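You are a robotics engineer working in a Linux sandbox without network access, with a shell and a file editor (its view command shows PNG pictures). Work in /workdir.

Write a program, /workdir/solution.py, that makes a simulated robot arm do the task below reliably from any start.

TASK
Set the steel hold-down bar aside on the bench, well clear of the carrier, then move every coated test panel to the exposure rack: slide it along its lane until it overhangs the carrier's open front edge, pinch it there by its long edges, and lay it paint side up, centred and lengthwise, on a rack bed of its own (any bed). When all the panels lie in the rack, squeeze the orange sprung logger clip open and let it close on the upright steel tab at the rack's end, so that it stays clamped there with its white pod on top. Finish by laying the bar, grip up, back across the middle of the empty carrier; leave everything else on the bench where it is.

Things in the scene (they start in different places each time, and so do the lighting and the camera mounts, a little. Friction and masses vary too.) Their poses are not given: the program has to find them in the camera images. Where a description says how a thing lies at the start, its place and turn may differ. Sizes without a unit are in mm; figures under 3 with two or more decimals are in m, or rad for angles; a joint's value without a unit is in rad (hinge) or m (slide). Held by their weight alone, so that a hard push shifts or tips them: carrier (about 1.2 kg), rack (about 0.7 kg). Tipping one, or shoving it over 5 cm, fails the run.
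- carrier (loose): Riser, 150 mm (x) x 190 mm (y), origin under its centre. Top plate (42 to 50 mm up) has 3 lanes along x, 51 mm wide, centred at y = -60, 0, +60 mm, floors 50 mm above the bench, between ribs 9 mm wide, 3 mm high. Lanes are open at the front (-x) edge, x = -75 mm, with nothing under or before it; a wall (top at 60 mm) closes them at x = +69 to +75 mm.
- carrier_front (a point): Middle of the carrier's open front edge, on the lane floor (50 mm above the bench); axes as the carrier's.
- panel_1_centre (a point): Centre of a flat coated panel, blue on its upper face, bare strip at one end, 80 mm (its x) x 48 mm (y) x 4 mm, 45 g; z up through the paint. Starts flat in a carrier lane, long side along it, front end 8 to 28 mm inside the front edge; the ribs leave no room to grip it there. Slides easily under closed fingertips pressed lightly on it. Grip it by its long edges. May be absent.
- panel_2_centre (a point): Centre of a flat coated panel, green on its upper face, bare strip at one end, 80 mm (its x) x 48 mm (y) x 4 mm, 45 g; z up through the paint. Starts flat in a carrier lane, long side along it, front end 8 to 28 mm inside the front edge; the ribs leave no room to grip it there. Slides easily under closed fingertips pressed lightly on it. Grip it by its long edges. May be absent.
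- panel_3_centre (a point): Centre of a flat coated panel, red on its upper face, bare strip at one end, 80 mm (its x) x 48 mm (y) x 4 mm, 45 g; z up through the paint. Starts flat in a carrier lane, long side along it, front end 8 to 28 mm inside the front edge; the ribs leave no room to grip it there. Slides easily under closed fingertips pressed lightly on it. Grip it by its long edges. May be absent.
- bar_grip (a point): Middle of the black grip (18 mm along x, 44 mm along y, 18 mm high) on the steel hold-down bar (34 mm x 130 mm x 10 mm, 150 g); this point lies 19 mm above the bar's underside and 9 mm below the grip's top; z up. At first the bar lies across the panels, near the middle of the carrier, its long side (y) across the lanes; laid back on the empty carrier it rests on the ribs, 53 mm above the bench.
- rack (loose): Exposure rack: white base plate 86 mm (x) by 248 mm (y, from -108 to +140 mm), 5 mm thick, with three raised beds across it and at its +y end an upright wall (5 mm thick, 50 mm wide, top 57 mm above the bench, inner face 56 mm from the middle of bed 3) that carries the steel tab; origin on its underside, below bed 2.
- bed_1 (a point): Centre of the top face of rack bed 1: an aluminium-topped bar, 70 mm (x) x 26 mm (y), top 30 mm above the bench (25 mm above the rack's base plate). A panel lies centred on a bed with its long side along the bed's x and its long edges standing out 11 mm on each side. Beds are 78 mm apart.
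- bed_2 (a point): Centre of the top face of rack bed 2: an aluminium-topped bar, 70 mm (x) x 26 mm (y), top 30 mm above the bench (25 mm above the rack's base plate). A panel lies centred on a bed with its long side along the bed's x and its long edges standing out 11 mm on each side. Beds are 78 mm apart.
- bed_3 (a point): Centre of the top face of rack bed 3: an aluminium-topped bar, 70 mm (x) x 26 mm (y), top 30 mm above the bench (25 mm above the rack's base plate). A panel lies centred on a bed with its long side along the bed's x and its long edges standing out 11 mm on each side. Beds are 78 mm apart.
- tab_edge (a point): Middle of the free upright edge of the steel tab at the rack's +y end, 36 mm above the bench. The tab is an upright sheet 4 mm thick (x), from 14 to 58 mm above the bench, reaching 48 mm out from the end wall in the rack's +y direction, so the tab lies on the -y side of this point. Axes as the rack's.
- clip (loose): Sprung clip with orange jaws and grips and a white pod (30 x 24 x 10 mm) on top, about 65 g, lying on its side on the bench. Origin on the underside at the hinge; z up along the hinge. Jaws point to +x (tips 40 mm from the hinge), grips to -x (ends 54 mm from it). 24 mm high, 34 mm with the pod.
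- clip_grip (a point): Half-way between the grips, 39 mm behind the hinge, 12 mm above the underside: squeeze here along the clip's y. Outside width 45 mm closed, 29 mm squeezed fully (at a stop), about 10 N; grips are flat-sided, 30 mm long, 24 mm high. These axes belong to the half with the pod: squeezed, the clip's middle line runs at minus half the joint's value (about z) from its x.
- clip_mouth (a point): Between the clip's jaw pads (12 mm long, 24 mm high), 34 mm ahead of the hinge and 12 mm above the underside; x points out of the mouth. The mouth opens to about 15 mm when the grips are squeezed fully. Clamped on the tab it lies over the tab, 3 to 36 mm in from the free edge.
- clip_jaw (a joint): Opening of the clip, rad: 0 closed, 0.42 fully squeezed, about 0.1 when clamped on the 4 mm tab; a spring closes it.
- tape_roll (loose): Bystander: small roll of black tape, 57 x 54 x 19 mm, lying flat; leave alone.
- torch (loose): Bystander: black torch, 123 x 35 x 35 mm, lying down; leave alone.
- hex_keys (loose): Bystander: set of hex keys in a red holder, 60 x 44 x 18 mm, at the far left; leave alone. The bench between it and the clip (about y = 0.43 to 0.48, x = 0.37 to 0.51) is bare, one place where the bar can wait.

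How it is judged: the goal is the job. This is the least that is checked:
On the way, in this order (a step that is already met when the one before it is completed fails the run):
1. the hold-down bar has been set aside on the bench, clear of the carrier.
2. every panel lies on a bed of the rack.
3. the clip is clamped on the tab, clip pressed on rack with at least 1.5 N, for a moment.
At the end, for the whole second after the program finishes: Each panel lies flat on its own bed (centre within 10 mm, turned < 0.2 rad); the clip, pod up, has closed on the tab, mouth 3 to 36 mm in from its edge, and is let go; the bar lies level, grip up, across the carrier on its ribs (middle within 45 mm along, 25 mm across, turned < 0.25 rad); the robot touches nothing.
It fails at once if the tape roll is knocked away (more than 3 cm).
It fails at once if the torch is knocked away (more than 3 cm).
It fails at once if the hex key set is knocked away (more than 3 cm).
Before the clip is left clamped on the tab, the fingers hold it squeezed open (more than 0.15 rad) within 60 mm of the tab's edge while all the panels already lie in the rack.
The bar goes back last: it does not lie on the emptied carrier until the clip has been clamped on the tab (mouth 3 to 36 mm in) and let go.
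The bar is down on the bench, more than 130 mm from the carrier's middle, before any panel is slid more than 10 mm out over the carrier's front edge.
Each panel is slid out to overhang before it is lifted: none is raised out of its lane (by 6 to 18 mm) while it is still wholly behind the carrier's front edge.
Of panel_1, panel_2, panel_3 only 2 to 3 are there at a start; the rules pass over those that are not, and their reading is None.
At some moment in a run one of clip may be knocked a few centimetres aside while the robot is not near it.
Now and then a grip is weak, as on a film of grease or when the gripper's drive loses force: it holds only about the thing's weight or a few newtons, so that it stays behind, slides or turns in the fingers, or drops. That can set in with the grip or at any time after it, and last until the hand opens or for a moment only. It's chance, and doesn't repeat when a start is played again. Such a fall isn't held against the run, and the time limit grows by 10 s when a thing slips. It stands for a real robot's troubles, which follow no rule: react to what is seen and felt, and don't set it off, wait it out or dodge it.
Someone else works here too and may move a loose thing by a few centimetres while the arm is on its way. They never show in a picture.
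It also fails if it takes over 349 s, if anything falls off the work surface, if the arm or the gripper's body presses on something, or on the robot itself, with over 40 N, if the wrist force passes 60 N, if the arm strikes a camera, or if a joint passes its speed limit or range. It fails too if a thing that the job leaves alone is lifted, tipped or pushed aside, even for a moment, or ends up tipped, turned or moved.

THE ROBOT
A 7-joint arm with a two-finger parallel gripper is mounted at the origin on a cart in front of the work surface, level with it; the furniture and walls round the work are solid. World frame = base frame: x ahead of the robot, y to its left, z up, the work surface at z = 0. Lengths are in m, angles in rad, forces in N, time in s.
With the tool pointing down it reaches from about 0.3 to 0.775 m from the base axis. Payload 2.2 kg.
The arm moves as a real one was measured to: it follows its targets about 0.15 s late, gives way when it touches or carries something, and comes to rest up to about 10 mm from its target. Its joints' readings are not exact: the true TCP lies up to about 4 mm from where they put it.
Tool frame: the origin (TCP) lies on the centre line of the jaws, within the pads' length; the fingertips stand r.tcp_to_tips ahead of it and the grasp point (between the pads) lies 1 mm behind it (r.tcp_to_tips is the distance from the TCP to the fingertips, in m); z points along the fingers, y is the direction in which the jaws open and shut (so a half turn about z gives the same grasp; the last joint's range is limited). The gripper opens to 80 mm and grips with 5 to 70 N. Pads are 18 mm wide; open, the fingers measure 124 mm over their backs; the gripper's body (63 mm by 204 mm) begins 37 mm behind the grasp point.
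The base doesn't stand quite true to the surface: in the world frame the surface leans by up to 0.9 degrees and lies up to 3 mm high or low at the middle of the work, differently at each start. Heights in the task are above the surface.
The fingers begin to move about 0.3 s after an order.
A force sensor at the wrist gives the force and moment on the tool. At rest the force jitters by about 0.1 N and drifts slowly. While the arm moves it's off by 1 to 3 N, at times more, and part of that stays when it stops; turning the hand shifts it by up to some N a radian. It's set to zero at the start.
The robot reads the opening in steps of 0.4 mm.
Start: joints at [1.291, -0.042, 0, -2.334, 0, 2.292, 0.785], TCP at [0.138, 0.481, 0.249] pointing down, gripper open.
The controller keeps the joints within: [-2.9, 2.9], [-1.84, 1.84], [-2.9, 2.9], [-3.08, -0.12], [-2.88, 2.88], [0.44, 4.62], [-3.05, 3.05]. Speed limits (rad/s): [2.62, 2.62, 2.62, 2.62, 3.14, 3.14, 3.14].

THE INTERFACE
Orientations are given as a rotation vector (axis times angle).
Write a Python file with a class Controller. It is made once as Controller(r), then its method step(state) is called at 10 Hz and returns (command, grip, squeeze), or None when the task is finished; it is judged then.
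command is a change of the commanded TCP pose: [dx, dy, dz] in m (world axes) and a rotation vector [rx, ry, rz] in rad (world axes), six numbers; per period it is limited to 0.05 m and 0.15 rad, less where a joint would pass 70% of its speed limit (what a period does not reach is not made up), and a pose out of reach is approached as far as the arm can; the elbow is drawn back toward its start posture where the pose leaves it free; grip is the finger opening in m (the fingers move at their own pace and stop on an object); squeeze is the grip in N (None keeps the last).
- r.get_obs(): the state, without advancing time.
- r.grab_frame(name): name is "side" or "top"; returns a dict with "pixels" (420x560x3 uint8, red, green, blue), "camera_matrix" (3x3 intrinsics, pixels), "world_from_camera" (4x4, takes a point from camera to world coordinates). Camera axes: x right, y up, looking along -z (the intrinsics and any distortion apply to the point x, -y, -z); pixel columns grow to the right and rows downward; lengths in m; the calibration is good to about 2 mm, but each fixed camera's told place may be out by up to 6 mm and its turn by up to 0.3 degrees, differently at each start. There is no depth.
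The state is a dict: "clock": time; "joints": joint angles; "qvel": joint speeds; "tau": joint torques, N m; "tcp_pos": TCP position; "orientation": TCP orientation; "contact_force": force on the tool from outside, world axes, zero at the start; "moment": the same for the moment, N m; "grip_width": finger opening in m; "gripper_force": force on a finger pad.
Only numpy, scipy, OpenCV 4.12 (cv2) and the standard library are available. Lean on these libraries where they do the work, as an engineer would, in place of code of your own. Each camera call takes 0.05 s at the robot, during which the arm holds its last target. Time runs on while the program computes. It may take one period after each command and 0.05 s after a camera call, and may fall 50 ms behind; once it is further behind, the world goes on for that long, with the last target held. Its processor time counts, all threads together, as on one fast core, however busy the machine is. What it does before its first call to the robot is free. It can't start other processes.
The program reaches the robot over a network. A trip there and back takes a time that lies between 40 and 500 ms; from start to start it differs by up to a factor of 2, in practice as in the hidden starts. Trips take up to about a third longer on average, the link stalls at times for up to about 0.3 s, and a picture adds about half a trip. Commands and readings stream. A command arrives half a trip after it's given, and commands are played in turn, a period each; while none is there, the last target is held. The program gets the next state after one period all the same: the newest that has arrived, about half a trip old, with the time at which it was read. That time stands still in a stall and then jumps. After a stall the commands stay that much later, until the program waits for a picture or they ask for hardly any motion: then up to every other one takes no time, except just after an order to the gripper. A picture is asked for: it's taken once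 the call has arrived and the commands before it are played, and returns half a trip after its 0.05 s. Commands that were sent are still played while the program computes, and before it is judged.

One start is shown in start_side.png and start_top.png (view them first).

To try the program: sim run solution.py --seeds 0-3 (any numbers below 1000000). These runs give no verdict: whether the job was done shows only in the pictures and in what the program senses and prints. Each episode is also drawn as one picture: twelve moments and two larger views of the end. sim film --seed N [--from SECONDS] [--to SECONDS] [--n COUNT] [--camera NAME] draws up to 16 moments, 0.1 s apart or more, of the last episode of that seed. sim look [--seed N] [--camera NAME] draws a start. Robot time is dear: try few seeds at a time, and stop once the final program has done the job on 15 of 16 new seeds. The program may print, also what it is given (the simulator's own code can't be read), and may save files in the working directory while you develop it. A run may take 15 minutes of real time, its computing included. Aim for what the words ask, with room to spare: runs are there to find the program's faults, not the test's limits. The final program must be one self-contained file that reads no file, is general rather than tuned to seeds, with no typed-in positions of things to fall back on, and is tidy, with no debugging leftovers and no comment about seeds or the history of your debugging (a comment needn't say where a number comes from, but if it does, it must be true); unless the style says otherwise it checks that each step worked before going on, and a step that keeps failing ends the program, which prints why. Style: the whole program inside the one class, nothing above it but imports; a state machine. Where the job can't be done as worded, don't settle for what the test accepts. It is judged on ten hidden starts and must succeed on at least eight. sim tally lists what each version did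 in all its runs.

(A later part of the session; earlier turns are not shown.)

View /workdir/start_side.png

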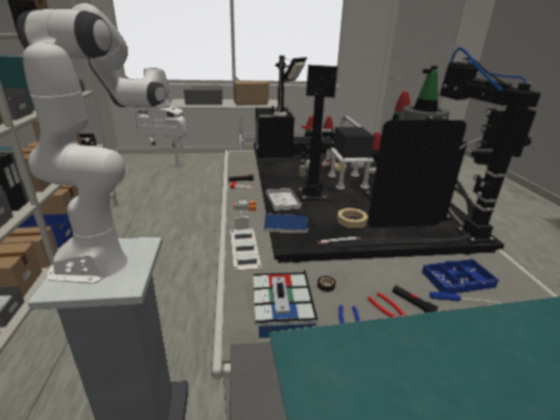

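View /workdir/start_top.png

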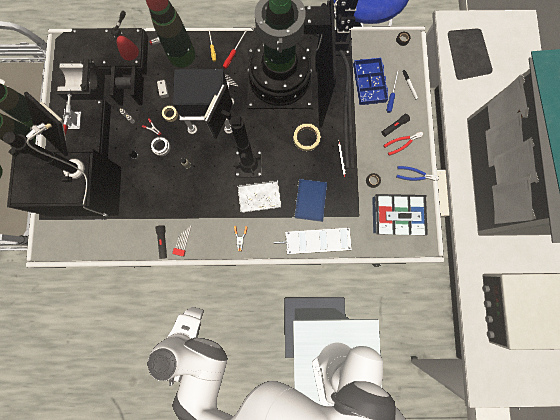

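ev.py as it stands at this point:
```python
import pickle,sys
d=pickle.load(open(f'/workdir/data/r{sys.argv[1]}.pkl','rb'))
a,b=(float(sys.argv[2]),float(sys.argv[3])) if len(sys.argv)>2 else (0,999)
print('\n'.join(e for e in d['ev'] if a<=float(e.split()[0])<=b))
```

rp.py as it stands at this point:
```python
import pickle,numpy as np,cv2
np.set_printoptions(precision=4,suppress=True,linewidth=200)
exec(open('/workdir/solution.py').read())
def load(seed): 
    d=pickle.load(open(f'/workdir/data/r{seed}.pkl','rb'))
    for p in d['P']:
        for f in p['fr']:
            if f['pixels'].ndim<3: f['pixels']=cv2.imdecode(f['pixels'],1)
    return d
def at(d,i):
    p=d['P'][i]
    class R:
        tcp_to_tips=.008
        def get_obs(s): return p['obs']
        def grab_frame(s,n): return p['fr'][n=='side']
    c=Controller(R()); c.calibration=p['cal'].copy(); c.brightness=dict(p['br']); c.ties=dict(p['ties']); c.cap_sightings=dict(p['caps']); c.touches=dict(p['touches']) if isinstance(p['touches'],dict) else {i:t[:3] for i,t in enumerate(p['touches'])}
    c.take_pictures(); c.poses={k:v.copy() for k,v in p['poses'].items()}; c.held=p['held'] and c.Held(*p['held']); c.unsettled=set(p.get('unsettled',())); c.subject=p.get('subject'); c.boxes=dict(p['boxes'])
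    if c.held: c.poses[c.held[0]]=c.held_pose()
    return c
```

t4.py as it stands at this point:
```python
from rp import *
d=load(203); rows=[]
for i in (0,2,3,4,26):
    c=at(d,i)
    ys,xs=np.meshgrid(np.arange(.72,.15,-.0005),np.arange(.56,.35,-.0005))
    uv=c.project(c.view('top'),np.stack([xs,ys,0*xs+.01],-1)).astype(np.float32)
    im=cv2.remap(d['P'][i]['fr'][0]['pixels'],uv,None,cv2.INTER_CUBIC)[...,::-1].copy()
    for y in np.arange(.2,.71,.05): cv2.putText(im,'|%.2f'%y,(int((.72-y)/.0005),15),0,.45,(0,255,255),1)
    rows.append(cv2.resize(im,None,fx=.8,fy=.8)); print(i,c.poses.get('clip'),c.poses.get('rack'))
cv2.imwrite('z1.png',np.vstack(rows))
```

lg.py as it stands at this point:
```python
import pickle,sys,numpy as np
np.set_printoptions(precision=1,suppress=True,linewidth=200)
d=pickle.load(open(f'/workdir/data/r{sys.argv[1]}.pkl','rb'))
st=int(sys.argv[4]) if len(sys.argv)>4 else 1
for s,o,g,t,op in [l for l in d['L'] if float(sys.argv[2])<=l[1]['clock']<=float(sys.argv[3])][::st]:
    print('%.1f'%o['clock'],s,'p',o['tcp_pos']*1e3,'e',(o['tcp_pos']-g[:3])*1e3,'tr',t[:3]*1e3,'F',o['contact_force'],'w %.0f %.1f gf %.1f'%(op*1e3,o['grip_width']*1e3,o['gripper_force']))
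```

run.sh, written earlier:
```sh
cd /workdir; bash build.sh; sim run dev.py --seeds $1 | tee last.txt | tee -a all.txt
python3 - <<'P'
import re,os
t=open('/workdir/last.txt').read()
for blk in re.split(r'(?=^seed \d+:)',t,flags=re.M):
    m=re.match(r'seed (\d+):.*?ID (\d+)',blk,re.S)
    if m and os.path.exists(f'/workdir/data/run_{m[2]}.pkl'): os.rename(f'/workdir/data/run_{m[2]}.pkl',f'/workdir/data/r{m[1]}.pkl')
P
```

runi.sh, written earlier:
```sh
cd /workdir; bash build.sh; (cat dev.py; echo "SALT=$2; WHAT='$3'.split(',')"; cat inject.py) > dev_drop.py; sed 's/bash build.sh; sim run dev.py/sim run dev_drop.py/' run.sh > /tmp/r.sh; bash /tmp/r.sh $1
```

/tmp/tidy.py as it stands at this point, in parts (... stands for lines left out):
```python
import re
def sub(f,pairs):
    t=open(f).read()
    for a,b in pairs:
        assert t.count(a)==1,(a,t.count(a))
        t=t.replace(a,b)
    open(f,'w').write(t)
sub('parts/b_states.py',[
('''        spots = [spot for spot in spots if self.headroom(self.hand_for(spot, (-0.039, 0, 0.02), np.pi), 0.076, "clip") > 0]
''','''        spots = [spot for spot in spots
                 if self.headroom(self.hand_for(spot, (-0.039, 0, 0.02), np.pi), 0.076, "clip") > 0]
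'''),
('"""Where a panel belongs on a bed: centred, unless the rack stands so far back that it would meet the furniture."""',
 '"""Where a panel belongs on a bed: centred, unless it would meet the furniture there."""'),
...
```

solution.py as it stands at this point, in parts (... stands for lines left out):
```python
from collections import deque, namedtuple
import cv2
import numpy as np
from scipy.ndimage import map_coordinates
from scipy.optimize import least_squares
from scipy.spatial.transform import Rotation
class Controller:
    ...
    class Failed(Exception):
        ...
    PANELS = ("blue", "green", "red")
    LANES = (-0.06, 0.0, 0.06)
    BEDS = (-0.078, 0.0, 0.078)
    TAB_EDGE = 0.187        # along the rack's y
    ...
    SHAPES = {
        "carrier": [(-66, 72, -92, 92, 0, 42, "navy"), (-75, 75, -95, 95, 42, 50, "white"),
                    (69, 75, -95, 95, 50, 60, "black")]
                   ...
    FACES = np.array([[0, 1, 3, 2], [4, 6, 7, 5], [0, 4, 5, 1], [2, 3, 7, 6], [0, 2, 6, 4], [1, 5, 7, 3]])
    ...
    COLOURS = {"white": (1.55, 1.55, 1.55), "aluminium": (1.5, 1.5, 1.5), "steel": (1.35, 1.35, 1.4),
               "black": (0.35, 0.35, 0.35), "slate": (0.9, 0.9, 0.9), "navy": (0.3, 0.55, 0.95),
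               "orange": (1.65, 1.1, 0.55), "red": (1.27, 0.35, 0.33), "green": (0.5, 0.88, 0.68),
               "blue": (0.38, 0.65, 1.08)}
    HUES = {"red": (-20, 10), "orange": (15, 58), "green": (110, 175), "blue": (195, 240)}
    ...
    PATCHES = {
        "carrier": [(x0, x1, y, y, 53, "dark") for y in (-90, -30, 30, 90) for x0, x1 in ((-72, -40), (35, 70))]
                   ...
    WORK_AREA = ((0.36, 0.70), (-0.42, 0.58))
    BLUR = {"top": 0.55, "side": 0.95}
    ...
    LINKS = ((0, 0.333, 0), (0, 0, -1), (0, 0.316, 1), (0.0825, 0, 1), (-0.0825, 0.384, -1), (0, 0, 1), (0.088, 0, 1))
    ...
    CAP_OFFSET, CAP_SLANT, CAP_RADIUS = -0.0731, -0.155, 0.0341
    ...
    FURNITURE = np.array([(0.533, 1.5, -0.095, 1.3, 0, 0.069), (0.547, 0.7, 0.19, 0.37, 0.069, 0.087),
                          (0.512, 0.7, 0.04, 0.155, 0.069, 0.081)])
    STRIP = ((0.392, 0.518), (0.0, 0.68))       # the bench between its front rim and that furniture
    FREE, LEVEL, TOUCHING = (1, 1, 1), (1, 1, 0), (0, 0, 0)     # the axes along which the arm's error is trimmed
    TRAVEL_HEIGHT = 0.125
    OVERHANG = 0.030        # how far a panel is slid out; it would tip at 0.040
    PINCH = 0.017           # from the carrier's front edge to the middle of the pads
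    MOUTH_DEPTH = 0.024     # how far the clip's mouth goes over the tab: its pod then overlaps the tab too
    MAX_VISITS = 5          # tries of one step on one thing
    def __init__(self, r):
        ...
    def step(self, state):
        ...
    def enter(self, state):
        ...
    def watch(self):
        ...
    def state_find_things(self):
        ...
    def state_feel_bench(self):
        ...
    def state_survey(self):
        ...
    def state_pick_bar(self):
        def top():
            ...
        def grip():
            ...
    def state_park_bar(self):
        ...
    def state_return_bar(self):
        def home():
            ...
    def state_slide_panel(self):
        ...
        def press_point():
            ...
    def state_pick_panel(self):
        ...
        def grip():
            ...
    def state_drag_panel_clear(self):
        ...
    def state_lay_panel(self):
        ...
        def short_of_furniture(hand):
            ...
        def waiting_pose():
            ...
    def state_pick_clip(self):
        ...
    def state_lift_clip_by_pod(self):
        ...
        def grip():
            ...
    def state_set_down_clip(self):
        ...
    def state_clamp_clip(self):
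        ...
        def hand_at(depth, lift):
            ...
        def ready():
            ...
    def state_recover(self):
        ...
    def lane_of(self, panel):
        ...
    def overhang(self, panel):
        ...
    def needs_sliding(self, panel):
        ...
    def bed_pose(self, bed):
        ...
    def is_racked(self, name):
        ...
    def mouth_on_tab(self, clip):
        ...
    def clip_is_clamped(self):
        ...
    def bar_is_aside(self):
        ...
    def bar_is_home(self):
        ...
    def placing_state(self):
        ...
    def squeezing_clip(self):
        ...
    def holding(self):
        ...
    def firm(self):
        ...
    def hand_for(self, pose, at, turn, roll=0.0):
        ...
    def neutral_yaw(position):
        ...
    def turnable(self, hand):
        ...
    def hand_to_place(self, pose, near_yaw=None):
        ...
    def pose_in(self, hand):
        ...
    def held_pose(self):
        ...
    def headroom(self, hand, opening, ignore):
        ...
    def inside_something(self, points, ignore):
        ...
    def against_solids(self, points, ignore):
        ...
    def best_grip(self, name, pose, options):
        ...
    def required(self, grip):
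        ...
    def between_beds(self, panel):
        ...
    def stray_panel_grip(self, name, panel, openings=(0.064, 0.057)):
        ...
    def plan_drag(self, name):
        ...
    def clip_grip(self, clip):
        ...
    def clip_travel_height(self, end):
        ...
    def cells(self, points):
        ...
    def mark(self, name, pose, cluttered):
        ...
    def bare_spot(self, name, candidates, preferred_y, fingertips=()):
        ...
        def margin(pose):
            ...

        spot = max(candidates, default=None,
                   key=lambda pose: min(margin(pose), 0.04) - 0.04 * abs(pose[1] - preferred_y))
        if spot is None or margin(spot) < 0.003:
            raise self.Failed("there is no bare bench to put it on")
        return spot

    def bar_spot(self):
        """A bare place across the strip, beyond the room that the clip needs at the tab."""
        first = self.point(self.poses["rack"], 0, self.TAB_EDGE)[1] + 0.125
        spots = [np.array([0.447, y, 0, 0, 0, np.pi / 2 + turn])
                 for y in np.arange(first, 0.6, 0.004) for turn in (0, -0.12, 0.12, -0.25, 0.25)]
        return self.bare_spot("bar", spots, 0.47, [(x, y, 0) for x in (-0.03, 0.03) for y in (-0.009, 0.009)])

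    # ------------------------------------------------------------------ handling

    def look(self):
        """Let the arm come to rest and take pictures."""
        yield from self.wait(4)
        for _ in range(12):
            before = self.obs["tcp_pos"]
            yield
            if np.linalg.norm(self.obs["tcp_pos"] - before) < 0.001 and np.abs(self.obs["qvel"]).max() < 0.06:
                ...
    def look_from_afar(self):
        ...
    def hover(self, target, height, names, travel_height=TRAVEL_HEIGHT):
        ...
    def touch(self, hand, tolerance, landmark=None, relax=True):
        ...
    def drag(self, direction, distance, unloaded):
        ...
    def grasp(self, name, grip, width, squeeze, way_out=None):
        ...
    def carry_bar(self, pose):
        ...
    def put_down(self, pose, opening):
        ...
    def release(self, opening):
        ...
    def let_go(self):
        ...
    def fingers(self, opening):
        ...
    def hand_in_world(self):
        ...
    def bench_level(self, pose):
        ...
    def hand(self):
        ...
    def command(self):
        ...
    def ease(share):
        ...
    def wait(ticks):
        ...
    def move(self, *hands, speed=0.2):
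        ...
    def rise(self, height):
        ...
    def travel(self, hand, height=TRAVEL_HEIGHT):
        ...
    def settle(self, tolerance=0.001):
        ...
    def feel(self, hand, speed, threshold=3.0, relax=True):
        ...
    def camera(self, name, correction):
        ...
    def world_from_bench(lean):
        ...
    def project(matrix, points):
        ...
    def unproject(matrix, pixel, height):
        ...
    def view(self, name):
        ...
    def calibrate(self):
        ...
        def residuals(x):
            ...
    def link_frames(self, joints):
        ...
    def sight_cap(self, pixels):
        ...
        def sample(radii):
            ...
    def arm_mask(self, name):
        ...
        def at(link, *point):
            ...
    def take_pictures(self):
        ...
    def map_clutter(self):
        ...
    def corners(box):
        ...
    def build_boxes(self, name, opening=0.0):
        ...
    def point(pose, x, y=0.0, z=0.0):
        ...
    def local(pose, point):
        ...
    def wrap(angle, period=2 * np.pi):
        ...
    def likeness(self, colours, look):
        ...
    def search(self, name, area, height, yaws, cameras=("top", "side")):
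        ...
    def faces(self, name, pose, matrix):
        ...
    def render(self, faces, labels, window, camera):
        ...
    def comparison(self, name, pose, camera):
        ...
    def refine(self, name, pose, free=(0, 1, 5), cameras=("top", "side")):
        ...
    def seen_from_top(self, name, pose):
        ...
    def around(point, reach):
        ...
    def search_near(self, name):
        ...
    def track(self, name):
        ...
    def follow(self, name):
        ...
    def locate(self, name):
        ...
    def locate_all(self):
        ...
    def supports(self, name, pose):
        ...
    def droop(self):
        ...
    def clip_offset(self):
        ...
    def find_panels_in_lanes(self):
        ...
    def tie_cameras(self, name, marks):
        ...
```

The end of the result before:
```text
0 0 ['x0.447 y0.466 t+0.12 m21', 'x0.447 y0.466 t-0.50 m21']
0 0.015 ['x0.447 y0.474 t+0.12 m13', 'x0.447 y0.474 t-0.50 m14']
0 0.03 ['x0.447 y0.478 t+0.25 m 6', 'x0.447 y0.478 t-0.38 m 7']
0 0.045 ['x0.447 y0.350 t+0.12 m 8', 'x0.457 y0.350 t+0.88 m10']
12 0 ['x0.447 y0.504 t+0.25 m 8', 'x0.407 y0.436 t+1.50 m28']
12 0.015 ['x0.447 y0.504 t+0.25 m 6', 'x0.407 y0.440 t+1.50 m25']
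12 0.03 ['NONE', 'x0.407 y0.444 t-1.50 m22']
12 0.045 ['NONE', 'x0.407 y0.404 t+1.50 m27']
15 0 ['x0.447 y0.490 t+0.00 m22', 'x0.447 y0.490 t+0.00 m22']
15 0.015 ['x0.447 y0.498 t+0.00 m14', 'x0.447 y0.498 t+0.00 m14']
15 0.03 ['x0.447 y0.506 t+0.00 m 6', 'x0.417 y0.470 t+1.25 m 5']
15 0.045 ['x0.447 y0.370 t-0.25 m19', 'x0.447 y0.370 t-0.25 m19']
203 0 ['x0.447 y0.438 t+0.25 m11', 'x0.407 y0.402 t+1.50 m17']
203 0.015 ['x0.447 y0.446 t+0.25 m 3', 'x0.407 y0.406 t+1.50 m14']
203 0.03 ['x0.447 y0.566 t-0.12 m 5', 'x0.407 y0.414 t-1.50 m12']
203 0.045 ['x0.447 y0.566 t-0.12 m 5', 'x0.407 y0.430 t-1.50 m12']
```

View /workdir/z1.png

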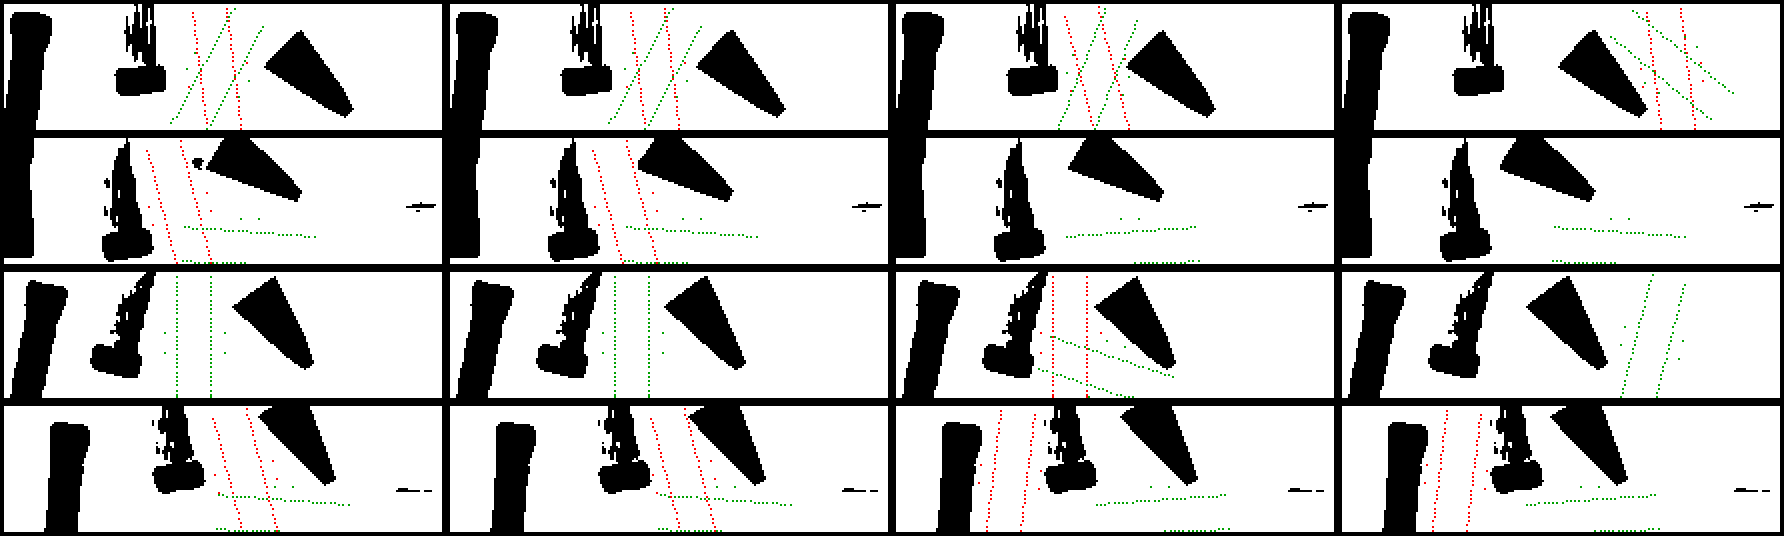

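```bash
cd /workdir && python3 - <<'E'
t=open('parts/b_states.py').read()
i=t.index('    def bar_spot(self):'); j=t.index('    # ------------------------------------------------------------------ handling')
t=t[:i]+'''    def bar_spot(self):
        """A bare place on the strip, beyond the room that the clip needs at the tab."""
        ys = np.arange(self.point(self.poses["rack"], 0, self.TAB_EDGE)[1] + 0.125, 0.6, 0.004)
        across = [np.array([0.447, y, 0, 0, 0, np.pi / 2 + turn]) for y in ys for turn in (0, -0.12, 0.12, -0.25, 0.25)]
        fingertips = [(x, y, 0) for x in (-0.03, 0.03) for y in (-0.009, 0.009)]
        try:
            return self.bare_spot("bar", across, 0.47, fingertips)
        except self.Failed:     # no gap is wide enough, so it goes along the strip's front
            return self.bare_spot("bar", [np.array([0.412, y, 0, 0, 0, 0]) for y in ys], 0.6, fingertips)

'''+t[j:]
open('parts/b_states.py','w').write(t)
E
bash run.sh 203; awk 'length>120' solution.py; python3 ev.py 203 | grep -v "pic \|free fit\|droop" | awk '$1<50 || $1>140'
cat > inject.py <<'E'

Dev=Controller
class Controller(Dev):
    def bare_spot(s,name,cands,*a):
        if name=='bar' and s.state=='park_bar' and cands[0][0]>.44: raise s.Failed('forced')
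        return Dev.bare_spot(s,name,cands,*a)
E
cp data/r12.pkl data/old12.pkl; bash runi.sh 12 0 x;  python3 ev.py 12 | grep -v "pic \|free fit\|droop" | awk '$1<45 || $1>100'; sim tally | tail -3
```

```text
seed 203: ran (231.95 s, 5.38 s of it while the program computed)
  peaks (forces smoothed over 0.04 s; joint_speed as a share of its limit): {'wrist_N': 13.97, 'joint_speed': 0.44}; upsets: ['rack was moved 23 mm at 12.5 s', 'clip knocked at 23.1 s']
  printed:
    ID 96584956
    131.7 s: the grip on blue is weak; gripping again.
    Done at 229.0 s.
    END clip mouth [ 0.8 24.9 41.3] tilt [0.04 0.04] panels [([1.0, -77.3, 30.0], -0.0), ([0.8, 0.1, 30.0], -0.05), ([0.7, 78.1, 30.0], -0.01)] bar [ 0.5  1.  53. ]
seed 203 drawn, picture: /workdir/pics/film_60_203.png
1 run
1.7 -> feel_bench None
9.6    touch err 4.6
14.0 -> pick_bar bar
17.6    track bar True 0.75 side [0. 0. 0.] 
21.4    touch err 0.2
22.2    grasp bar [ 0.522 -0.222  0.075  0.     0.     1.365] [0.    0.    0.021] 0.038
28.8 -> park_bar bar
30.1    track rack True 0.97 top [-11.2  20.   -5.7] 
39.4    release [4.4690e-01 5.6660e-01 4.0000e-04 2.0000e-04 0.0000e+00 1.5708e+00] False [ 0.6 -0.4  2.2]
40.2 -> survey bar
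44.9    track clip True 0.94 top [ 16.8  21.6 166.3] 
44.9    track bar True 0.92 top [ 0.2 -0.8 -8.1] 
44.9    LOC bar [0.4474 0.5659 0.     0.     0.     1.563 ] 
44.9 -> slide_panel red
142.6    release [ 0.445   0.0211  0.0293 -0.0023 -0.0039  0.0562] False [-1.1  1.6  5.8]
143.3 -> survey blue
147.0    track blue True 1.00 top [ 0.1  0.1 -1.4] ('rack-local', array([  0.9, -77.7,  29.3]))
147.0    LOC blue [0.4453 0.0214 0.03   0.     0.     0.056 ] ('rack-local', array([  0.9, -77.5,  30. ]))
147.0 -> pick_clip clip
147.0 -> lift_clip_by_pod clip
153.1    track clip True 0.96 side [0. 0. 0.] 
153.1    grasp clip [ 0.482  0.397  0.034  0.     0.    -0.988] [0.001 0.    0.034] 0.05
158.8 -> set_down_clip clip
165.3    release [4.3460e-01 3.9770e-01 5.0000e-04 3.5000e-03 3.0000e-04 3.1349e+00] [-0.0219 -0.1141  0.0125] [-0.2  0.9  4. ]
166.1 -> survey clip
170.8    track clip True 0.96 top [ 0.  -0.3  1.7] 
170.8    LOC clip [0.4347 0.3974 0.     0.     0.     3.1359] 
170.8 -> pick_clip clip
175.2    track clip True 1.00 side [0. 0. 0.] 
175.2    grasp clip [ 0.474  0.397  0.018  0.     0.    -0.006] [-0.039  0.     0.018] 0.062
180.5 -> clamp_clip clip
185.4    clip_offset -0.0029
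190.8    release [ 4.2860e-01  2.9480e-01  3.8000e-02  6.0000e-04  2.4000e-03 -1.5122e+00] [0.     0.0245 0.0499] [-0.2  0.9 -0.6]
191.9 -> survey clip
196.5    track clip True 0.96 top [-0.3 -1.4 -0.2] ('mouth', array([-0.5, 25.8, 50. ]))
196.5    LOC clip [ 0.4299  0.2947  0.0307  0.0427  0.0366 -1.5071] ('mouth', array([ 0.8, 25. , 41.4]))
196.5 -> pick_bar bar
201.2    track bar False 0.84 side [0. 0. 0.] 
205.3    track bar True 0.94 top [-0.  -0.  -0.2] 
208.6    grasp bar [ 0.447  0.566  0.021  0.     0.    -0.009] [0.    0.    0.021] 0.038
213.2 -> return_bar bar
223.7    release [ 5.319e-01 -2.192e-01  5.270e-02  1.400e-03  2.200e-03  2.909e+00] False [-1.1  1.1  4.2]
224.7 -> survey bar
229.0    track bar True 0.96 top [-0.4  1.1  3.1] 
229.0    LOC bar [ 0.5315 -0.2179  0.053   0.      0.      2.9139] 
229.0 -> None bar
seed 12: ran (179.98 s, 3.88 s of it while the program computed)
  peaks (forces smoothed over 0.04 s; joint_speed as a share of its limit): {'wrist_N': 9.65, 'joint_speed': 0.39}; upsets: ['clip knocked at 11.7 s']
  printed:
    ID 93749435
    Done at 177.4 s.
    END clip mouth [-0.8 24.  44.1] tilt [-0.01  0.08] panels [([0.6, -78.2, 30.0], -0.03), ([0.5, 0.4, 30.0], -0.03)] bar [ 1.4  1.4 53. ]
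seed 12 drawn, picture: /workdir/pics/film_61_12.png
1 run
1.2 -> feel_bench None
8.7    touch err 3.1
13.6 -> pick_bar bar
17.1    track bar True 0.82 side [0. 0. 0.] 
20.5    touch err 0.5
21.2    grasp bar [ 0.561 -0.267  0.075  0.     0.     1.278] [0.    0.    0.021] 0.038
27.7 -> park_bar bar
37.0    release [ 0.4119  0.444  -0.001   0.001  -0.0007 -0.0054] False [-1.1 -0.6  3.6]
37.8 -> survey bar
42.9    track clip True 0.96 top [ 8.2 12.1 95.1] 
42.9    track bar True 0.96 top [ 0.4 -2.4  1.6] 
42.9    LOC bar [0.4123 0.4413 0.     0.     0.     0.0042] 
42.9 -> slide_panel red
102.9    release [ 0.4678  0.0148  0.0293 -0.001  -0.0024  0.0817] False [-1.3  0.5  4.7]
103.6 -> survey blue
107.2    track blue True 1.00 top [  0.2  -0.4 -30.4] ('rack-local', array([  0.4, -78.1,  29.3]))
107.2    LOC blue [0.4681 0.0145 0.03   0.     0.     0.0526] ('rack-local', array([  0.6, -78. ,  30. ]))
107.2 -> pick_clip clip
107.2 -> lift_clip_by_pod clip
113.3    track clip True 0.88 side [0. 0. 0.] 
113.3    grasp clip [ 0.478  0.429  0.034  0.     0.    -0.617] [0.001 0.    0.034] 0.05
118.8 -> set_down_clip clip
124.2    release [ 4.2520e-01  3.1930e-01 -9.0000e-04 -4.2000e-03  1.8000e-03 -2.6458e+00] [-0.0454 -0.0291  0.0111] [-0.6  0.   3.8]
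124.9 -> survey clip
128.8    track clip True 0.97 top [-0.1 -0.2 -0.6] 
128.8    LOC clip [ 0.4249  0.3191  0.      0.      0.     -2.6502] 
128.8 -> pick_clip clip
132.7    track clip True 0.97 side [0. 0. 0.] 
132.7    grasp clip [0.459 0.337 0.018 0.    0.    0.491] [-0.039  0.     0.018] 0.062
137.7 -> clamp_clip clip
142.0    clip_offset -0.0027
148.1    release [ 4.4200e-01  2.8730e-01  3.8100e-02  4.0000e-04  1.6000e-03 -1.4789e+00] [-0.0001  0.0248  0.05  ] [ 0.1  0.5 -0.3]
149.1 -> survey clip
153.5    track clip True 0.95 top [-0.7 -0.9 -9.9] ('mouth', array([-0.9, 25.7, 50.1]))
153.5    LOC clip [ 0.4408  0.289   0.0349 -0.0126  0.0775 -1.4872] ('mouth', array([-1. , 23.9, 44.3]))
153.5 -> pick_bar bar
158.7    track bar True 0.49 side [0. 0. 0.] 
158.7    grasp bar [0.412 0.441 0.021 0.    0.    1.567] [0.    0.    0.021] 0.038
163.4 -> return_bar bar
172.6    release [ 5.674e-01 -2.750e-01  5.390e-02 -6.000e-04 -2.000e-04 -2.501e-01] False [-1.6  0.9  4. ]
173.5 -> survey bar
177.4    track bar True 0.97 top [0.1 2.2 7.8] 
177.4    LOC bar [ 0.5678 -0.273   0.053   0.      0.     -0.2428] 
177.4 -> None bar
version 17, dev.py: 1 runs, on seeds 203; peak wrist force 14 N, highest fall 0 mm, largest shift of a thing to be left alone 13 mm
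version 18, dev_drop.py: 1 runs, on seeds 12; peak wrist force 10 N, highest fall 0 mm, largest shift of a thing to be left alone 0 mm
The program as it stands hasn't run.
```

```bash
cd /workdir && cat > t4.py <<'E'
from rp import *
d=load(203); rows=[]
I=[i for i,p in enumerate(d['P']) if p['state']=='survey' or i==2]
c=at(d,I[-1]); M=c.view('top')
ys,xs=np.meshgrid(np.arange(.70,.28,-.0006),np.arange(.55,.35,-.0006))
uv=c.project(M,np.stack([xs,ys,0*xs+.01],-1)).astype(np.float32)
for i in I:
    im=cv2.remap(d['P'][i]['fr'][0]['pixels'],uv,None,cv2.INTER_CUBIC)[...,::-1].copy()
    for y in np.arange(.3,.71,.05): cv2.putText(im,'|%.2f'%y,(int((.70-y)/.0006),15),0,.45,(0,255,255),1)
    cv2.putText(im,'%.0f s'%d['P'][i]['obs']['clock'],(5,60),0,.8,(0,0,255),2); rows.append(im)
if len(rows)%2: rows.append(rows[-1]*0)
A=np.vstack([np.hstack(rows[k:k+2]) for k in range(0,len(rows),2)])
a,b=[d['P'][i]['fr'][0]['pixels'].astype(int) for i in (2,-1)]
D=cv2.resize(np.clip(np.abs(a-b)*2,0,255).astype(np.uint8)[100:300],(A.shape[1],500))
cv2.imwrite('z1.png',np.vstack([A,D]))
E
python3 t4.py
```

View /workdir/z1.png

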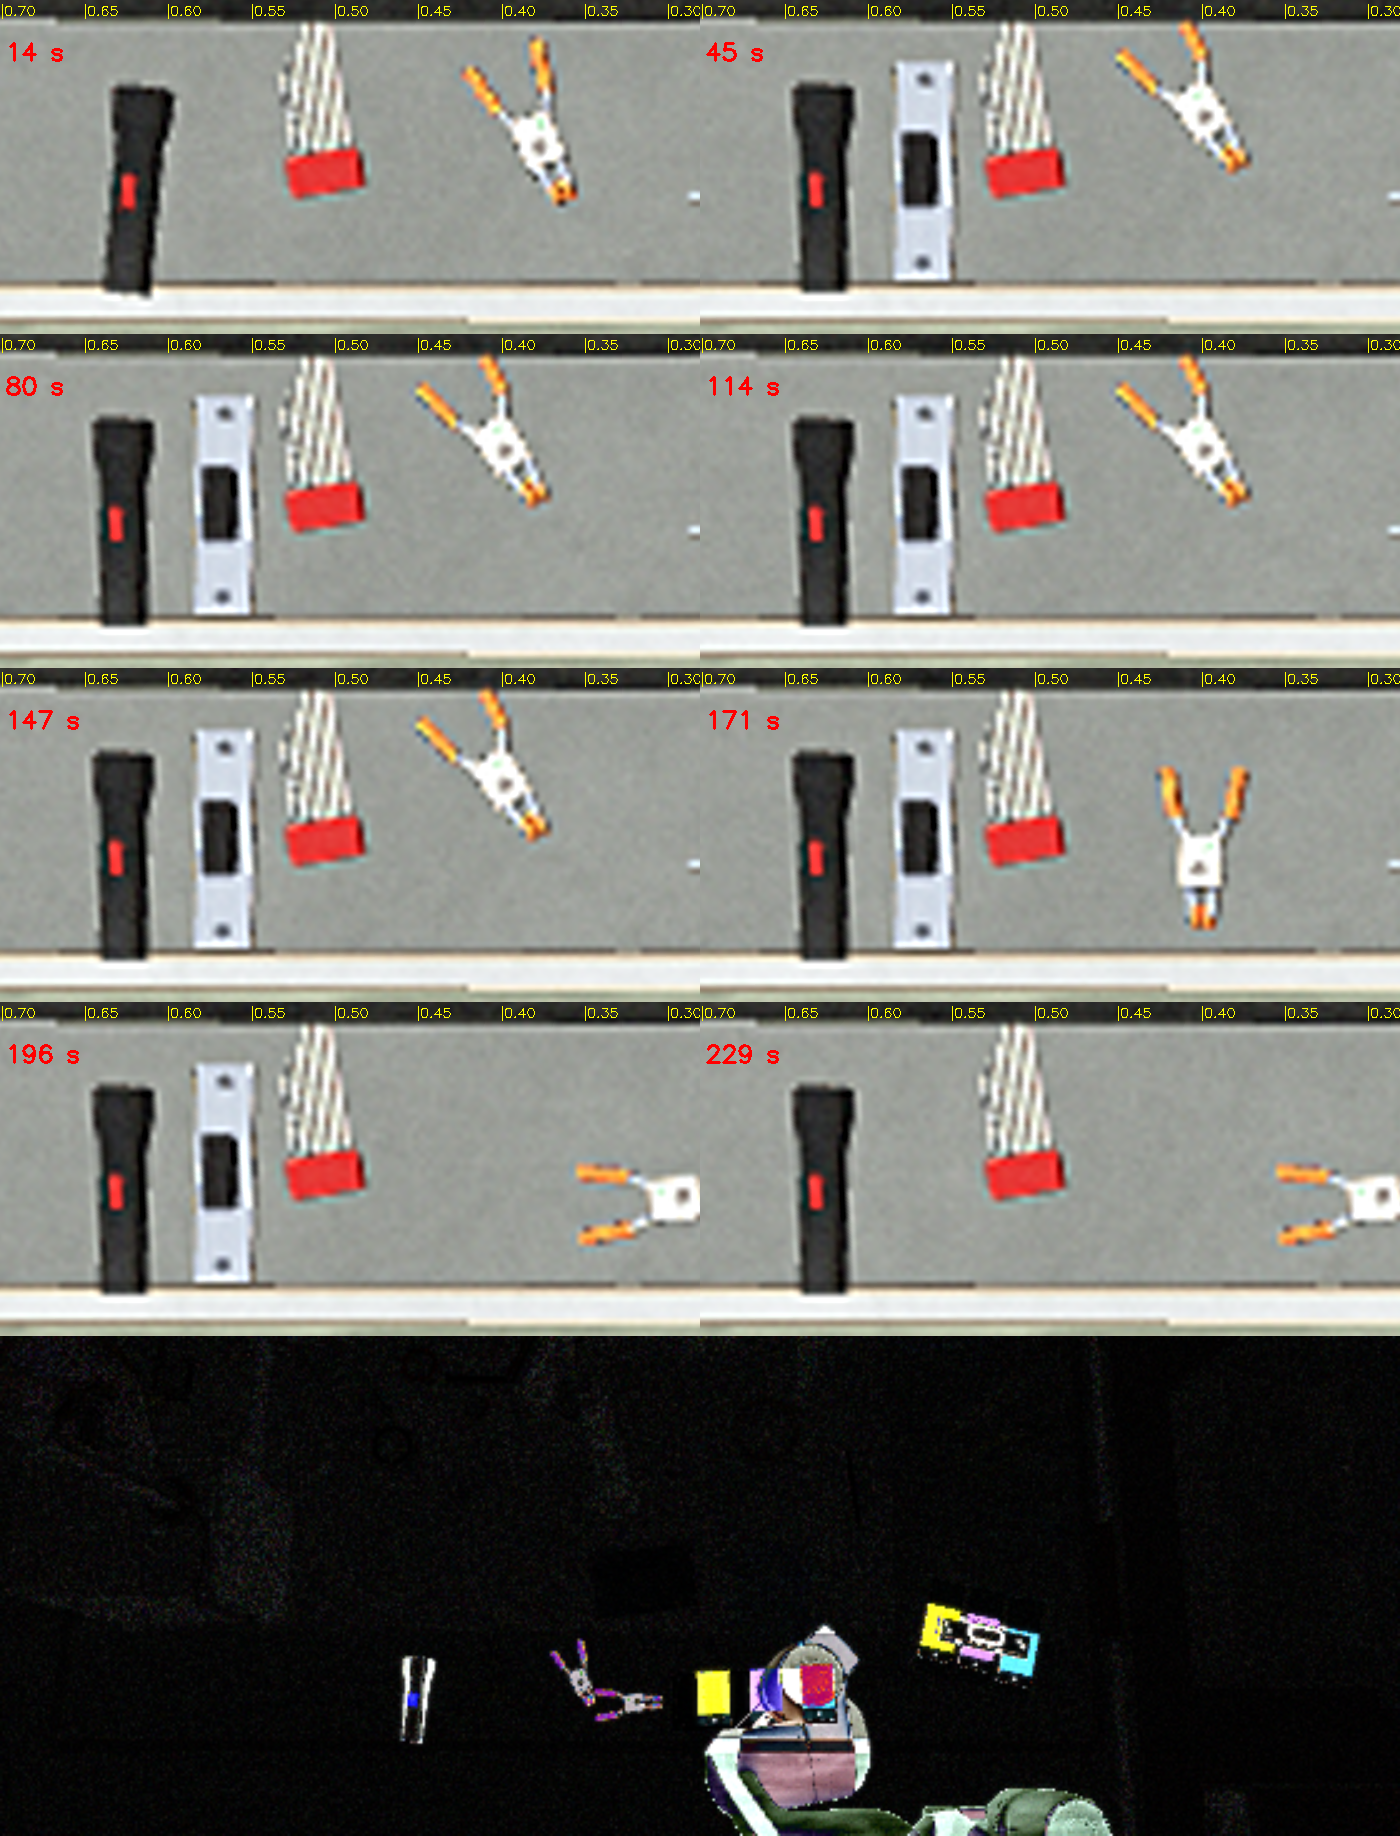

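```bash
cd /workdir && python3 lg.py 203 35 42 1; python3 lg.py 203 210 213 3
```

```text
35.0 park_bar p [437.  440.9 114.7] e [-10.8 -69.3   9.1] tr [-4.9 -0.5  5.4] F [ 0.7  0.4 -2.5] w 0 17.8 gf 45.0
35.2 park_bar p [436.9 457.1 114.4] e [-10.7 -64.1   8.9] tr [-4.9 -0.5  5.4] F [ 0.  -1.  -1.7] w 0 17.8 gf 45.0
35.3 park_bar p [436.9 471.4 114.2] e [-10.7 -59.9   8.7] tr [-4.9 -0.5  5.4] F [ 1.9  0.2 -1.9] w 0 17.8 gf 45.0
35.4 park_bar p [436.8 483.8 113.9] e [-10.7 -56.5   8.6] tr [-4.9 -0.5  5.4] F [ 0.7  0.5 -0.6] w 0 17.8 gf 45.0
35.5 park_bar p [436.7 496.6 113.7] e [-10.7 -51.4   8.4] tr [-4.9 -0.5  5.4] F [ 2.6  0.5 -0.7] w 0 17.8 gf 45.0
35.5 park_bar p [436.4 508.6 113.5] e [-10.9 -45.9   8.2] tr [-4.9 -0.5  5.4] F [ 2.2 -0.4 -1.7] w 0 17.8 gf 45.0
35.6 park_bar p [436.2 519.6 113.3] e [-11.1 -40.    8.1] tr [-4.9 -0.5  5.4] F [ 0.6  0.4 -1.1] w 0 17.8 gf 45.0
35.8 park_bar p [435.9 530.4 113.1] e [-11.3 -33.    7.9] tr [-4.9 -0.5  5.4] F [ 0.3 -1.4 -0.3] w 0 17.8 gf 45.0
35.9 park_bar p [435.9 538.4 112.9] e [-11.3 -27.3   7.7] tr [-4.9 -0.5  5.4] F [ 1.1 -0.3 -2.2] w 0 17.8 gf 45.0
36.0 park_bar p [436.5 546.3 112.4] e [-10.7 -20.2   7.2] tr [-4.9 -0.5  5.4] F [ 1.5  0.4 -1.8] w 0 17.8 gf 45.0
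36.0 park_bar p [437.2 551.7 111.9] e [-10.  -14.8   9. ] tr [-3.3  0.6  3.8] F [ 1.9  0.1 -1. ] w 0 17.8 gf 45.0
36.2 park_bar p [438.  556.9 111.4] e [-9.2 -9.6 14.5] tr [-1.7  1.3  2.2] F [ 0.9 -0.1 -1.7] w 0 17.8 gf 45.0
36.2 park_bar p [438.8 560.  111. ] e [-8.3 -6.5 22.6] tr [-0.1  1.9  1.1] F [ 1.1  0.3 -1.2] w 0 17.8 gf 45.0
36.4 park_bar p [440.  562.  110.5] e [-7.2 -4.5 31.9] tr [0.8 2.4 0.7] F [ 0.8  0.5 -1.5] w 0 17.8 gf 45.0
36.5 park_bar p [441.1 562.6 109.5] e [-6.  -3.9 40.5] tr [0.8 2.4 0.7] F [ 1.3  0.5 -0.4] w 0 17.8 gf 45.0
36.5 park_bar p [442.2 562.6 106.1] e [-5.  -3.9 45.7] tr [0.8 2.4 0.7] F [ 0.9  0.6 -0.5] w 0 17.8 gf 45.0
36.6 park_bar p [442.7 561.9  98.7] e [-4.4 -4.6 44.2] tr [0.8 2.4 0.7] F [ 1.2  0.3 -0.7] w 0 17.8 gf 45.0
36.8 park_bar p [443.1 560.9  87.6] e [-4.1 -5.6 35.4] tr [0.8 2.4 0.7] F [ 1.7  0.9 -1.3] w 0 17.8 gf 45.0
36.8 park_bar p [443.2 560.1  78.5] e [-4.  -6.4 29.8] tr [0.8 2.4 0.7] F [ 0.6 -0.1 -1.6] w 0 17.8 gf 45.0
37.0 park_bar p [443.2 559.8  67.7] e [-4.  -6.7 22.5] tr [2.4 4.  1.2] F [ 0.5  0.6 -1.3] w 0 17.8 gf 45.0
37.0 park_bar p [443.2 560.2  59.6] e [-4.  -6.2 17.9] tr [3.4 5.6 1.3] F [ 1.4 -0.4 -1.1] w 0 17.8 gf 45.0
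37.1 park_bar p [443.4 560.8  54.2] e [-3.8 -5.6 16. ] tr [3.9 6.6 1.2] F [ 1.   0.1 -2.5] w 0 17.8 gf 45.0
37.2 park_bar p [443.8 561.4  51.8] e [-3.4 -5.1 17.1] tr [4.  7.  1.1] F [ 1.1  0.6 -1.1] w 0 17.8 gf 45.0
37.4 park_bar p [444.4 562.1  50. ] e [-2.8 -4.3 18.9] tr [3.9 6.9 0.4] F [ 0.4 -0.4 -0.9] w 0 17.8 gf 45.0
37.5 park_bar p [445.4 563.2  47.9] e [-1.8 -3.3 16.7] tr [ 4.   7.  -0.4] F [ 1.  -0.1 -1.4] w 0 17.8 gf 45.0
37.5 park_bar p [446.1 564.4  44.4] e [-1.1 -2.1 13.2] tr [ 4.2  7.3 -0.8] F [ 1.4  0.3 -0.5] w 0 17.8 gf 45.0
37.6 park_bar p [446.4 565.2  40.6] e [-0.7 -1.3  9.4] tr [ 4.4  7.5 -0.9] F [ 0.5 -0.3 -0.7] w 0 17.8 gf 45.0
37.8 park_bar p [446.6 565.6  36. ] e [-0.6 -0.9  4.8] tr [ 4.5  7.7 -0.6] F [ 1.1  1.  -1.4] w 0 17.8 gf 45.0
37.9 park_bar p [446.7 565.7  32.4] e [-0.5 -0.7  2.3] tr [ 4.4  7.6 -0.6] F [ 0.5  0.5 -1.8] w 0 17.8 gf 45.0
37.9 park_bar p [447.  566.1  31.2] e [-0.2 -0.4  2.4] tr [ 4.3  7.5 -0.6] F [ 1.4 -0.  -1.7] w 0 17.8 gf 45.0
38.0 park_bar p [447.4 566.7  31.4] e [0.3 0.2 3.7] tr [ 4.2  7.3 -0.6] F [ 1.4  0.2 -1.3] w 0 17.8 gf 45.0
38.2 park_bar p [447.8 567.3  31.8] e [0.6 0.9 5.3] tr [ 4.   7.1 -0.6] F [ 1.2  0.1 -1.1] w 0 17.8 gf 45.0
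38.2 park_bar p [447.8 567.5  31.7] e [0.6 1.  6.4] tr [ 3.9  6.9 -0.6] F [ 1.4  0.  -1.5] w 0 17.8 gf 45.0
38.4 park_bar p [447.8 567.4  31.1] e [0.6 0.9 6.9] tr [ 3.9  6.8 -0.6] F [ 1.3  0.2 -1.4] w 0 17.8 gf 45.0
38.5 park_bar p [447.6 567.3  29.9] e [0.4 0.8 6.9] tr [ 3.9  6.8 -0.6] F [ 1.1  0.  -1.3] w 0 17.8 gf 45.0
38.5 park_bar p [447.4 567.1  28.6] e [0.3 0.6 6.8] tr [ 3.9  6.8 -0.6] F [ 1.4  0.4 -1.2] w 0 17.8 gf 45.0
38.6 park_bar p [447.4 566.9  27.3] e [0.2 0.4 6.6] tr [ 3.9  6.7 -0.6] F [ 1.1  0.  -1.9] w 0 17.8 gf 45.0
38.8 park_bar p [447.3 566.7  26. ] e [0.1 0.3 6.5] tr [ 3.9  6.7 -0.6] F [ 1.2 -0.2 -2. ] w 0 17.8 gf 45.0
38.9 park_bar p [447.3 566.6  25. ] e [0.1 0.2 6.7] tr [ 3.9  6.7 -0.6] F [ 1.1  0.3 -1.6] w 0 17.8 gf 45.0
39.0 park_bar p [447.2 566.6  24. ] e [-0.   0.1  6.8] tr [ 3.9  6.7 -0.6] F [ 1.   0.3 -1.3] w 0 17.8 gf 45.0
39.0 park_bar p [447.1 566.5  22.8] e [-0.1 -0.   6.8] tr [ 3.9  6.7 -0.6] F [ 1.1 -0.1 -0.9] w 0 17.8 gf 45.0
39.1 park_bar p [447.1 566.5  22.7] e [-0.   0.1  6.7] tr [ 3.9  6.7 -0.6] F [1.  0.2 1.1] w 0 17.8 gf 45.0
39.3 park_bar p [447.1 566.6  22.6] e [-0.   0.1  6.6] tr [ 3.9  6.7 -0.6] F [ 0.7 -0.3  2.2] w 0 17.8 gf 45.0
39.4 park_bar p [447.1 566.6  22.6] e [-0.1  0.1  1. ] tr [ 3.9  6.7 -0.6] F [ 0.6 -0.4  2.2] w 34 17.8 gf 45.0
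39.5 park_bar p [447.1 566.6  22.5] e [-0.1  0.1  0.9] tr [ 3.9  6.7 -0.6] F [ 0.6 -0.6  3.6] w 34 17.8 gf 45.0
39.5 park_bar p [447.1 566.6  22.5] e [-0.1  0.1  0.9] tr [ 3.9  6.7 -0.6] F [ 0.5 -0.6  4.4] w 34 17.8 gf 45.0
39.6 park_bar p [447.1 566.6  22.5] e [-0.   0.1  0.9] tr [ 3.9  6.7 -0.6] F [ 0.5 -0.7  4.3] w 34 17.8 gf 45.0
39.8 park_bar p [447.3 566.8  22.7] e [0.1 0.3 1.1] tr [ 3.9  6.7 -0.6] F [ 1.1  0.1 -0.1] w 34 17.8 gf 45.0
39.9 park_bar p [447.4 566.8  22.7] e [0.2 0.3 1.1] tr [ 3.9  6.7 -0.6] F [ 1.2 -0.  -0.6] w 34 17.8 gf 45.0
40.0 park_bar p [447.5 567.   22.9] e [0.3 0.5 1.3] tr [ 3.9  6.7 -0.6] F [ 1.2 -0.2  0.2] w 34 21.2 gf 0.0
40.0 park_bar p [447.8 567.3  23.3] e [0.7 0.8 1.7] tr [ 3.9  6.7 -0.6] F [1.4 0.2 1. ] w 34 30.2 gf 0.1
40.2 survey p [448.  567.3  23.3] e [ 0.8  0.8 -0. ] tr [ 3.6  6.3 -0.6] F [ 1.4 -0.   0.5] w 34 33.6 gf 0.1
40.2 survey p [448.  567.2  23.3] e [ 0.8  0.7 -5. ] tr [ 3.4  6.2 -0.6] F [1.3 0.  0.4] w 34 34.0 gf 0.2
40.4 survey p [448.  567.2  23.3] e [  0.9   0.8 -12.4] tr [ 3.3  6.1 -0.6] F [ 1.3 -0.2  0.5] w 34 34.0 gf 0.2
40.4 survey p [448.  567.2  23.3] e [  0.8   0.8 -21.9] tr [ 3.2  6.  -0.6] F [ 1.7 -0.   0.4] w 34 34.0 gf 0.1
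40.6 survey p [448.1 567.4  23.5] e [  0.9   1.  -32.6] tr [ 3.2  6.  -0.6] F [ 1.3 -0.2  0.3] w 34 34.0 gf 0.1
40.7 survey p [448.5 568.3  24.4] e [  1.3   1.8 -43.4] tr [ 3.2  6.  -0.6] F [ 1.3 -0.2  0.1] w 34 34.0 gf 0.1
40.8 survey p [449.3 569.6  25.9] e [  2.1   3.1 -53.9] tr [ 3.2  6.  -0.6] F [ 1.7 -0.   0. ] w 34 34.0 gf 0.1
40.9 survey p [450.7 571.4  29.1] e [  3.5   4.9 -62.4] tr [ 3.2  6.  -0.6] F [ 2.  -0.4 -0.6] w 34 34.0 gf 0.1
41.0 survey p [452.4 573.5  35.7] e [  5.2   7.1 -66.8] tr [ 3.2  6.  -0.6] F [ 1.5 -1.5 -1.4] w 34 34.0 gf 0.1
41.1 survey p [455.  576.8  47.6] e [  7.8  10.3 -64.3] tr [ 3.2  6.  -0.6] F [1.7 0.1 0.4] w 34 34.0 gf 0.0
41.1 survey p [456.2 578.6  59.3] e [  9.   12.1 -60.1] tr [ 3.2  6.  -0.6] F [1.7 0.5 0.6] w 34 34.0 gf 0.0
41.1 survey p [456.2 578.6  59.3] e [  9.   12.1 -65. ] tr [ 3.2  6.  -0.6] F [1.7 0.5 0.6] w 34 34.0 gf 0.0
41.4 survey p [456.7 579.5  84.4] e [  9.5  13.  -41.6] tr [ 3.2  6.  -0.6] F [ 2.3 -0.3  1.1] w 34 34.0 gf 0.0
41.5 survey p [456.5 579.1  95.5] e [  9.3  12.7 -30.5] tr [1.6 4.4 1. ] F [ 2.  -0.1 -0.1] w 34 34.0 gf 0.0
41.5 survey p [455.7 578.1 101.9] e [ 10.8  13.8 -24.3] tr [-0.   2.8  2.6] F [ 0.9 -0.2  1.2] w 34 34.0 gf 0.0
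41.6 survey p [455.2 577.4 104.3] e [ 16.7  19.1 -22.2] tr [-1.6  1.2  4.2] F [ 0.4  0.4 -0.6] w 34 34.0 gf 0.0
41.8 survey p [455.6 577.6 110. ] e [ 26.9  28.5 -17.1] tr [-3.1 -0.4  5.8] F [ 1.  -0.5 -0. ] w 34 34.0 gf 0.0
41.9 survey p [455.8 577.8 117.4] e [ 39.7  40.5 -10.5] tr [-3.1 -0.4  5.8] F [ 1.5 -0.1 -0.1] w 34 34.0 gf 0.0
42.0 survey p [455.5 577.6 122.8] e [54.3 54.3 -6. ] tr [-3.1 -0.4  5.8] F [1.4 1.1 0.6] w 34 34.0 gf 0.0
210.1 pick_bar p [449.1 566.9  43.2] e [ 1.7  0.8 10. ] tr [ 3.8  7.  -2.5] F [-0.4  1.6  0.4] w 38 38.2 gf 0.0
210.4 pick_bar p [448.  565.9  37.3] e [ 0.6 -0.1  9.6] tr [ 3.8  7.3 -2.9] F [-0.9  1.7  0.7] w 38 38.2 gf 0.0
210.7 pick_bar p [447.3 565.4  31.3] e [-0.1 -0.7  9.1] tr [ 3.7  7.6 -2.8] F [-0.   1.4  0.3] w 38 38.2 gf 0.0
211.0 pick_bar p [447.2 565.4  26.1] e [-0.2 -0.6  3.9] tr [ 3.9  7.9 -3. ] F [-0.2  1.3  0.2] w 38 38.2 gf 0.0
211.3 pick_bar p [447.5 565.9  22.4] e [ 0.1 -0.1  0.1] tr [ 3.9  8.  -3. ] F [-0.1  1.3  0. ] w 0 38.2 gf 0.0
211.6 pick_bar p [447.9 566.4  22.9] e [0.5 0.4 0.6] tr [ 3.9  8.  -3. ] F [-0.3  1.8 -0.1] w 0 38.2 gf 0.0
211.9 pick_bar p [448.  566.4  22.8] e [0.6 0.4 0.6] tr [ 3.9  8.  -3. ] F [-0.1  1.6  0.2] w 0 25.7 gf 0.0
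212.2 pick_bar p [448.  566.6  22.8] e [0.7 0.5 0.6] tr [ 3.9  8.  -3. ] F [-0.1  1.4  0.7] w 0 17.8 gf 45.0
212.5 pick_bar p [448.  566.6  22.8] e [ 0.7  0.5 -8.7] tr [ 3.5  7.7 -3.4] F [-0.4  1.4  0.5] w 0 17.8 gf 45.0
212.8 pick_bar p [448.1 566.6  22.9] e [  0.7   0.6 -17.9] tr [ 3.3  7.5 -3.6] F [-0.2  1.5 -1.2] w 0 17.8 gf 45.0
```

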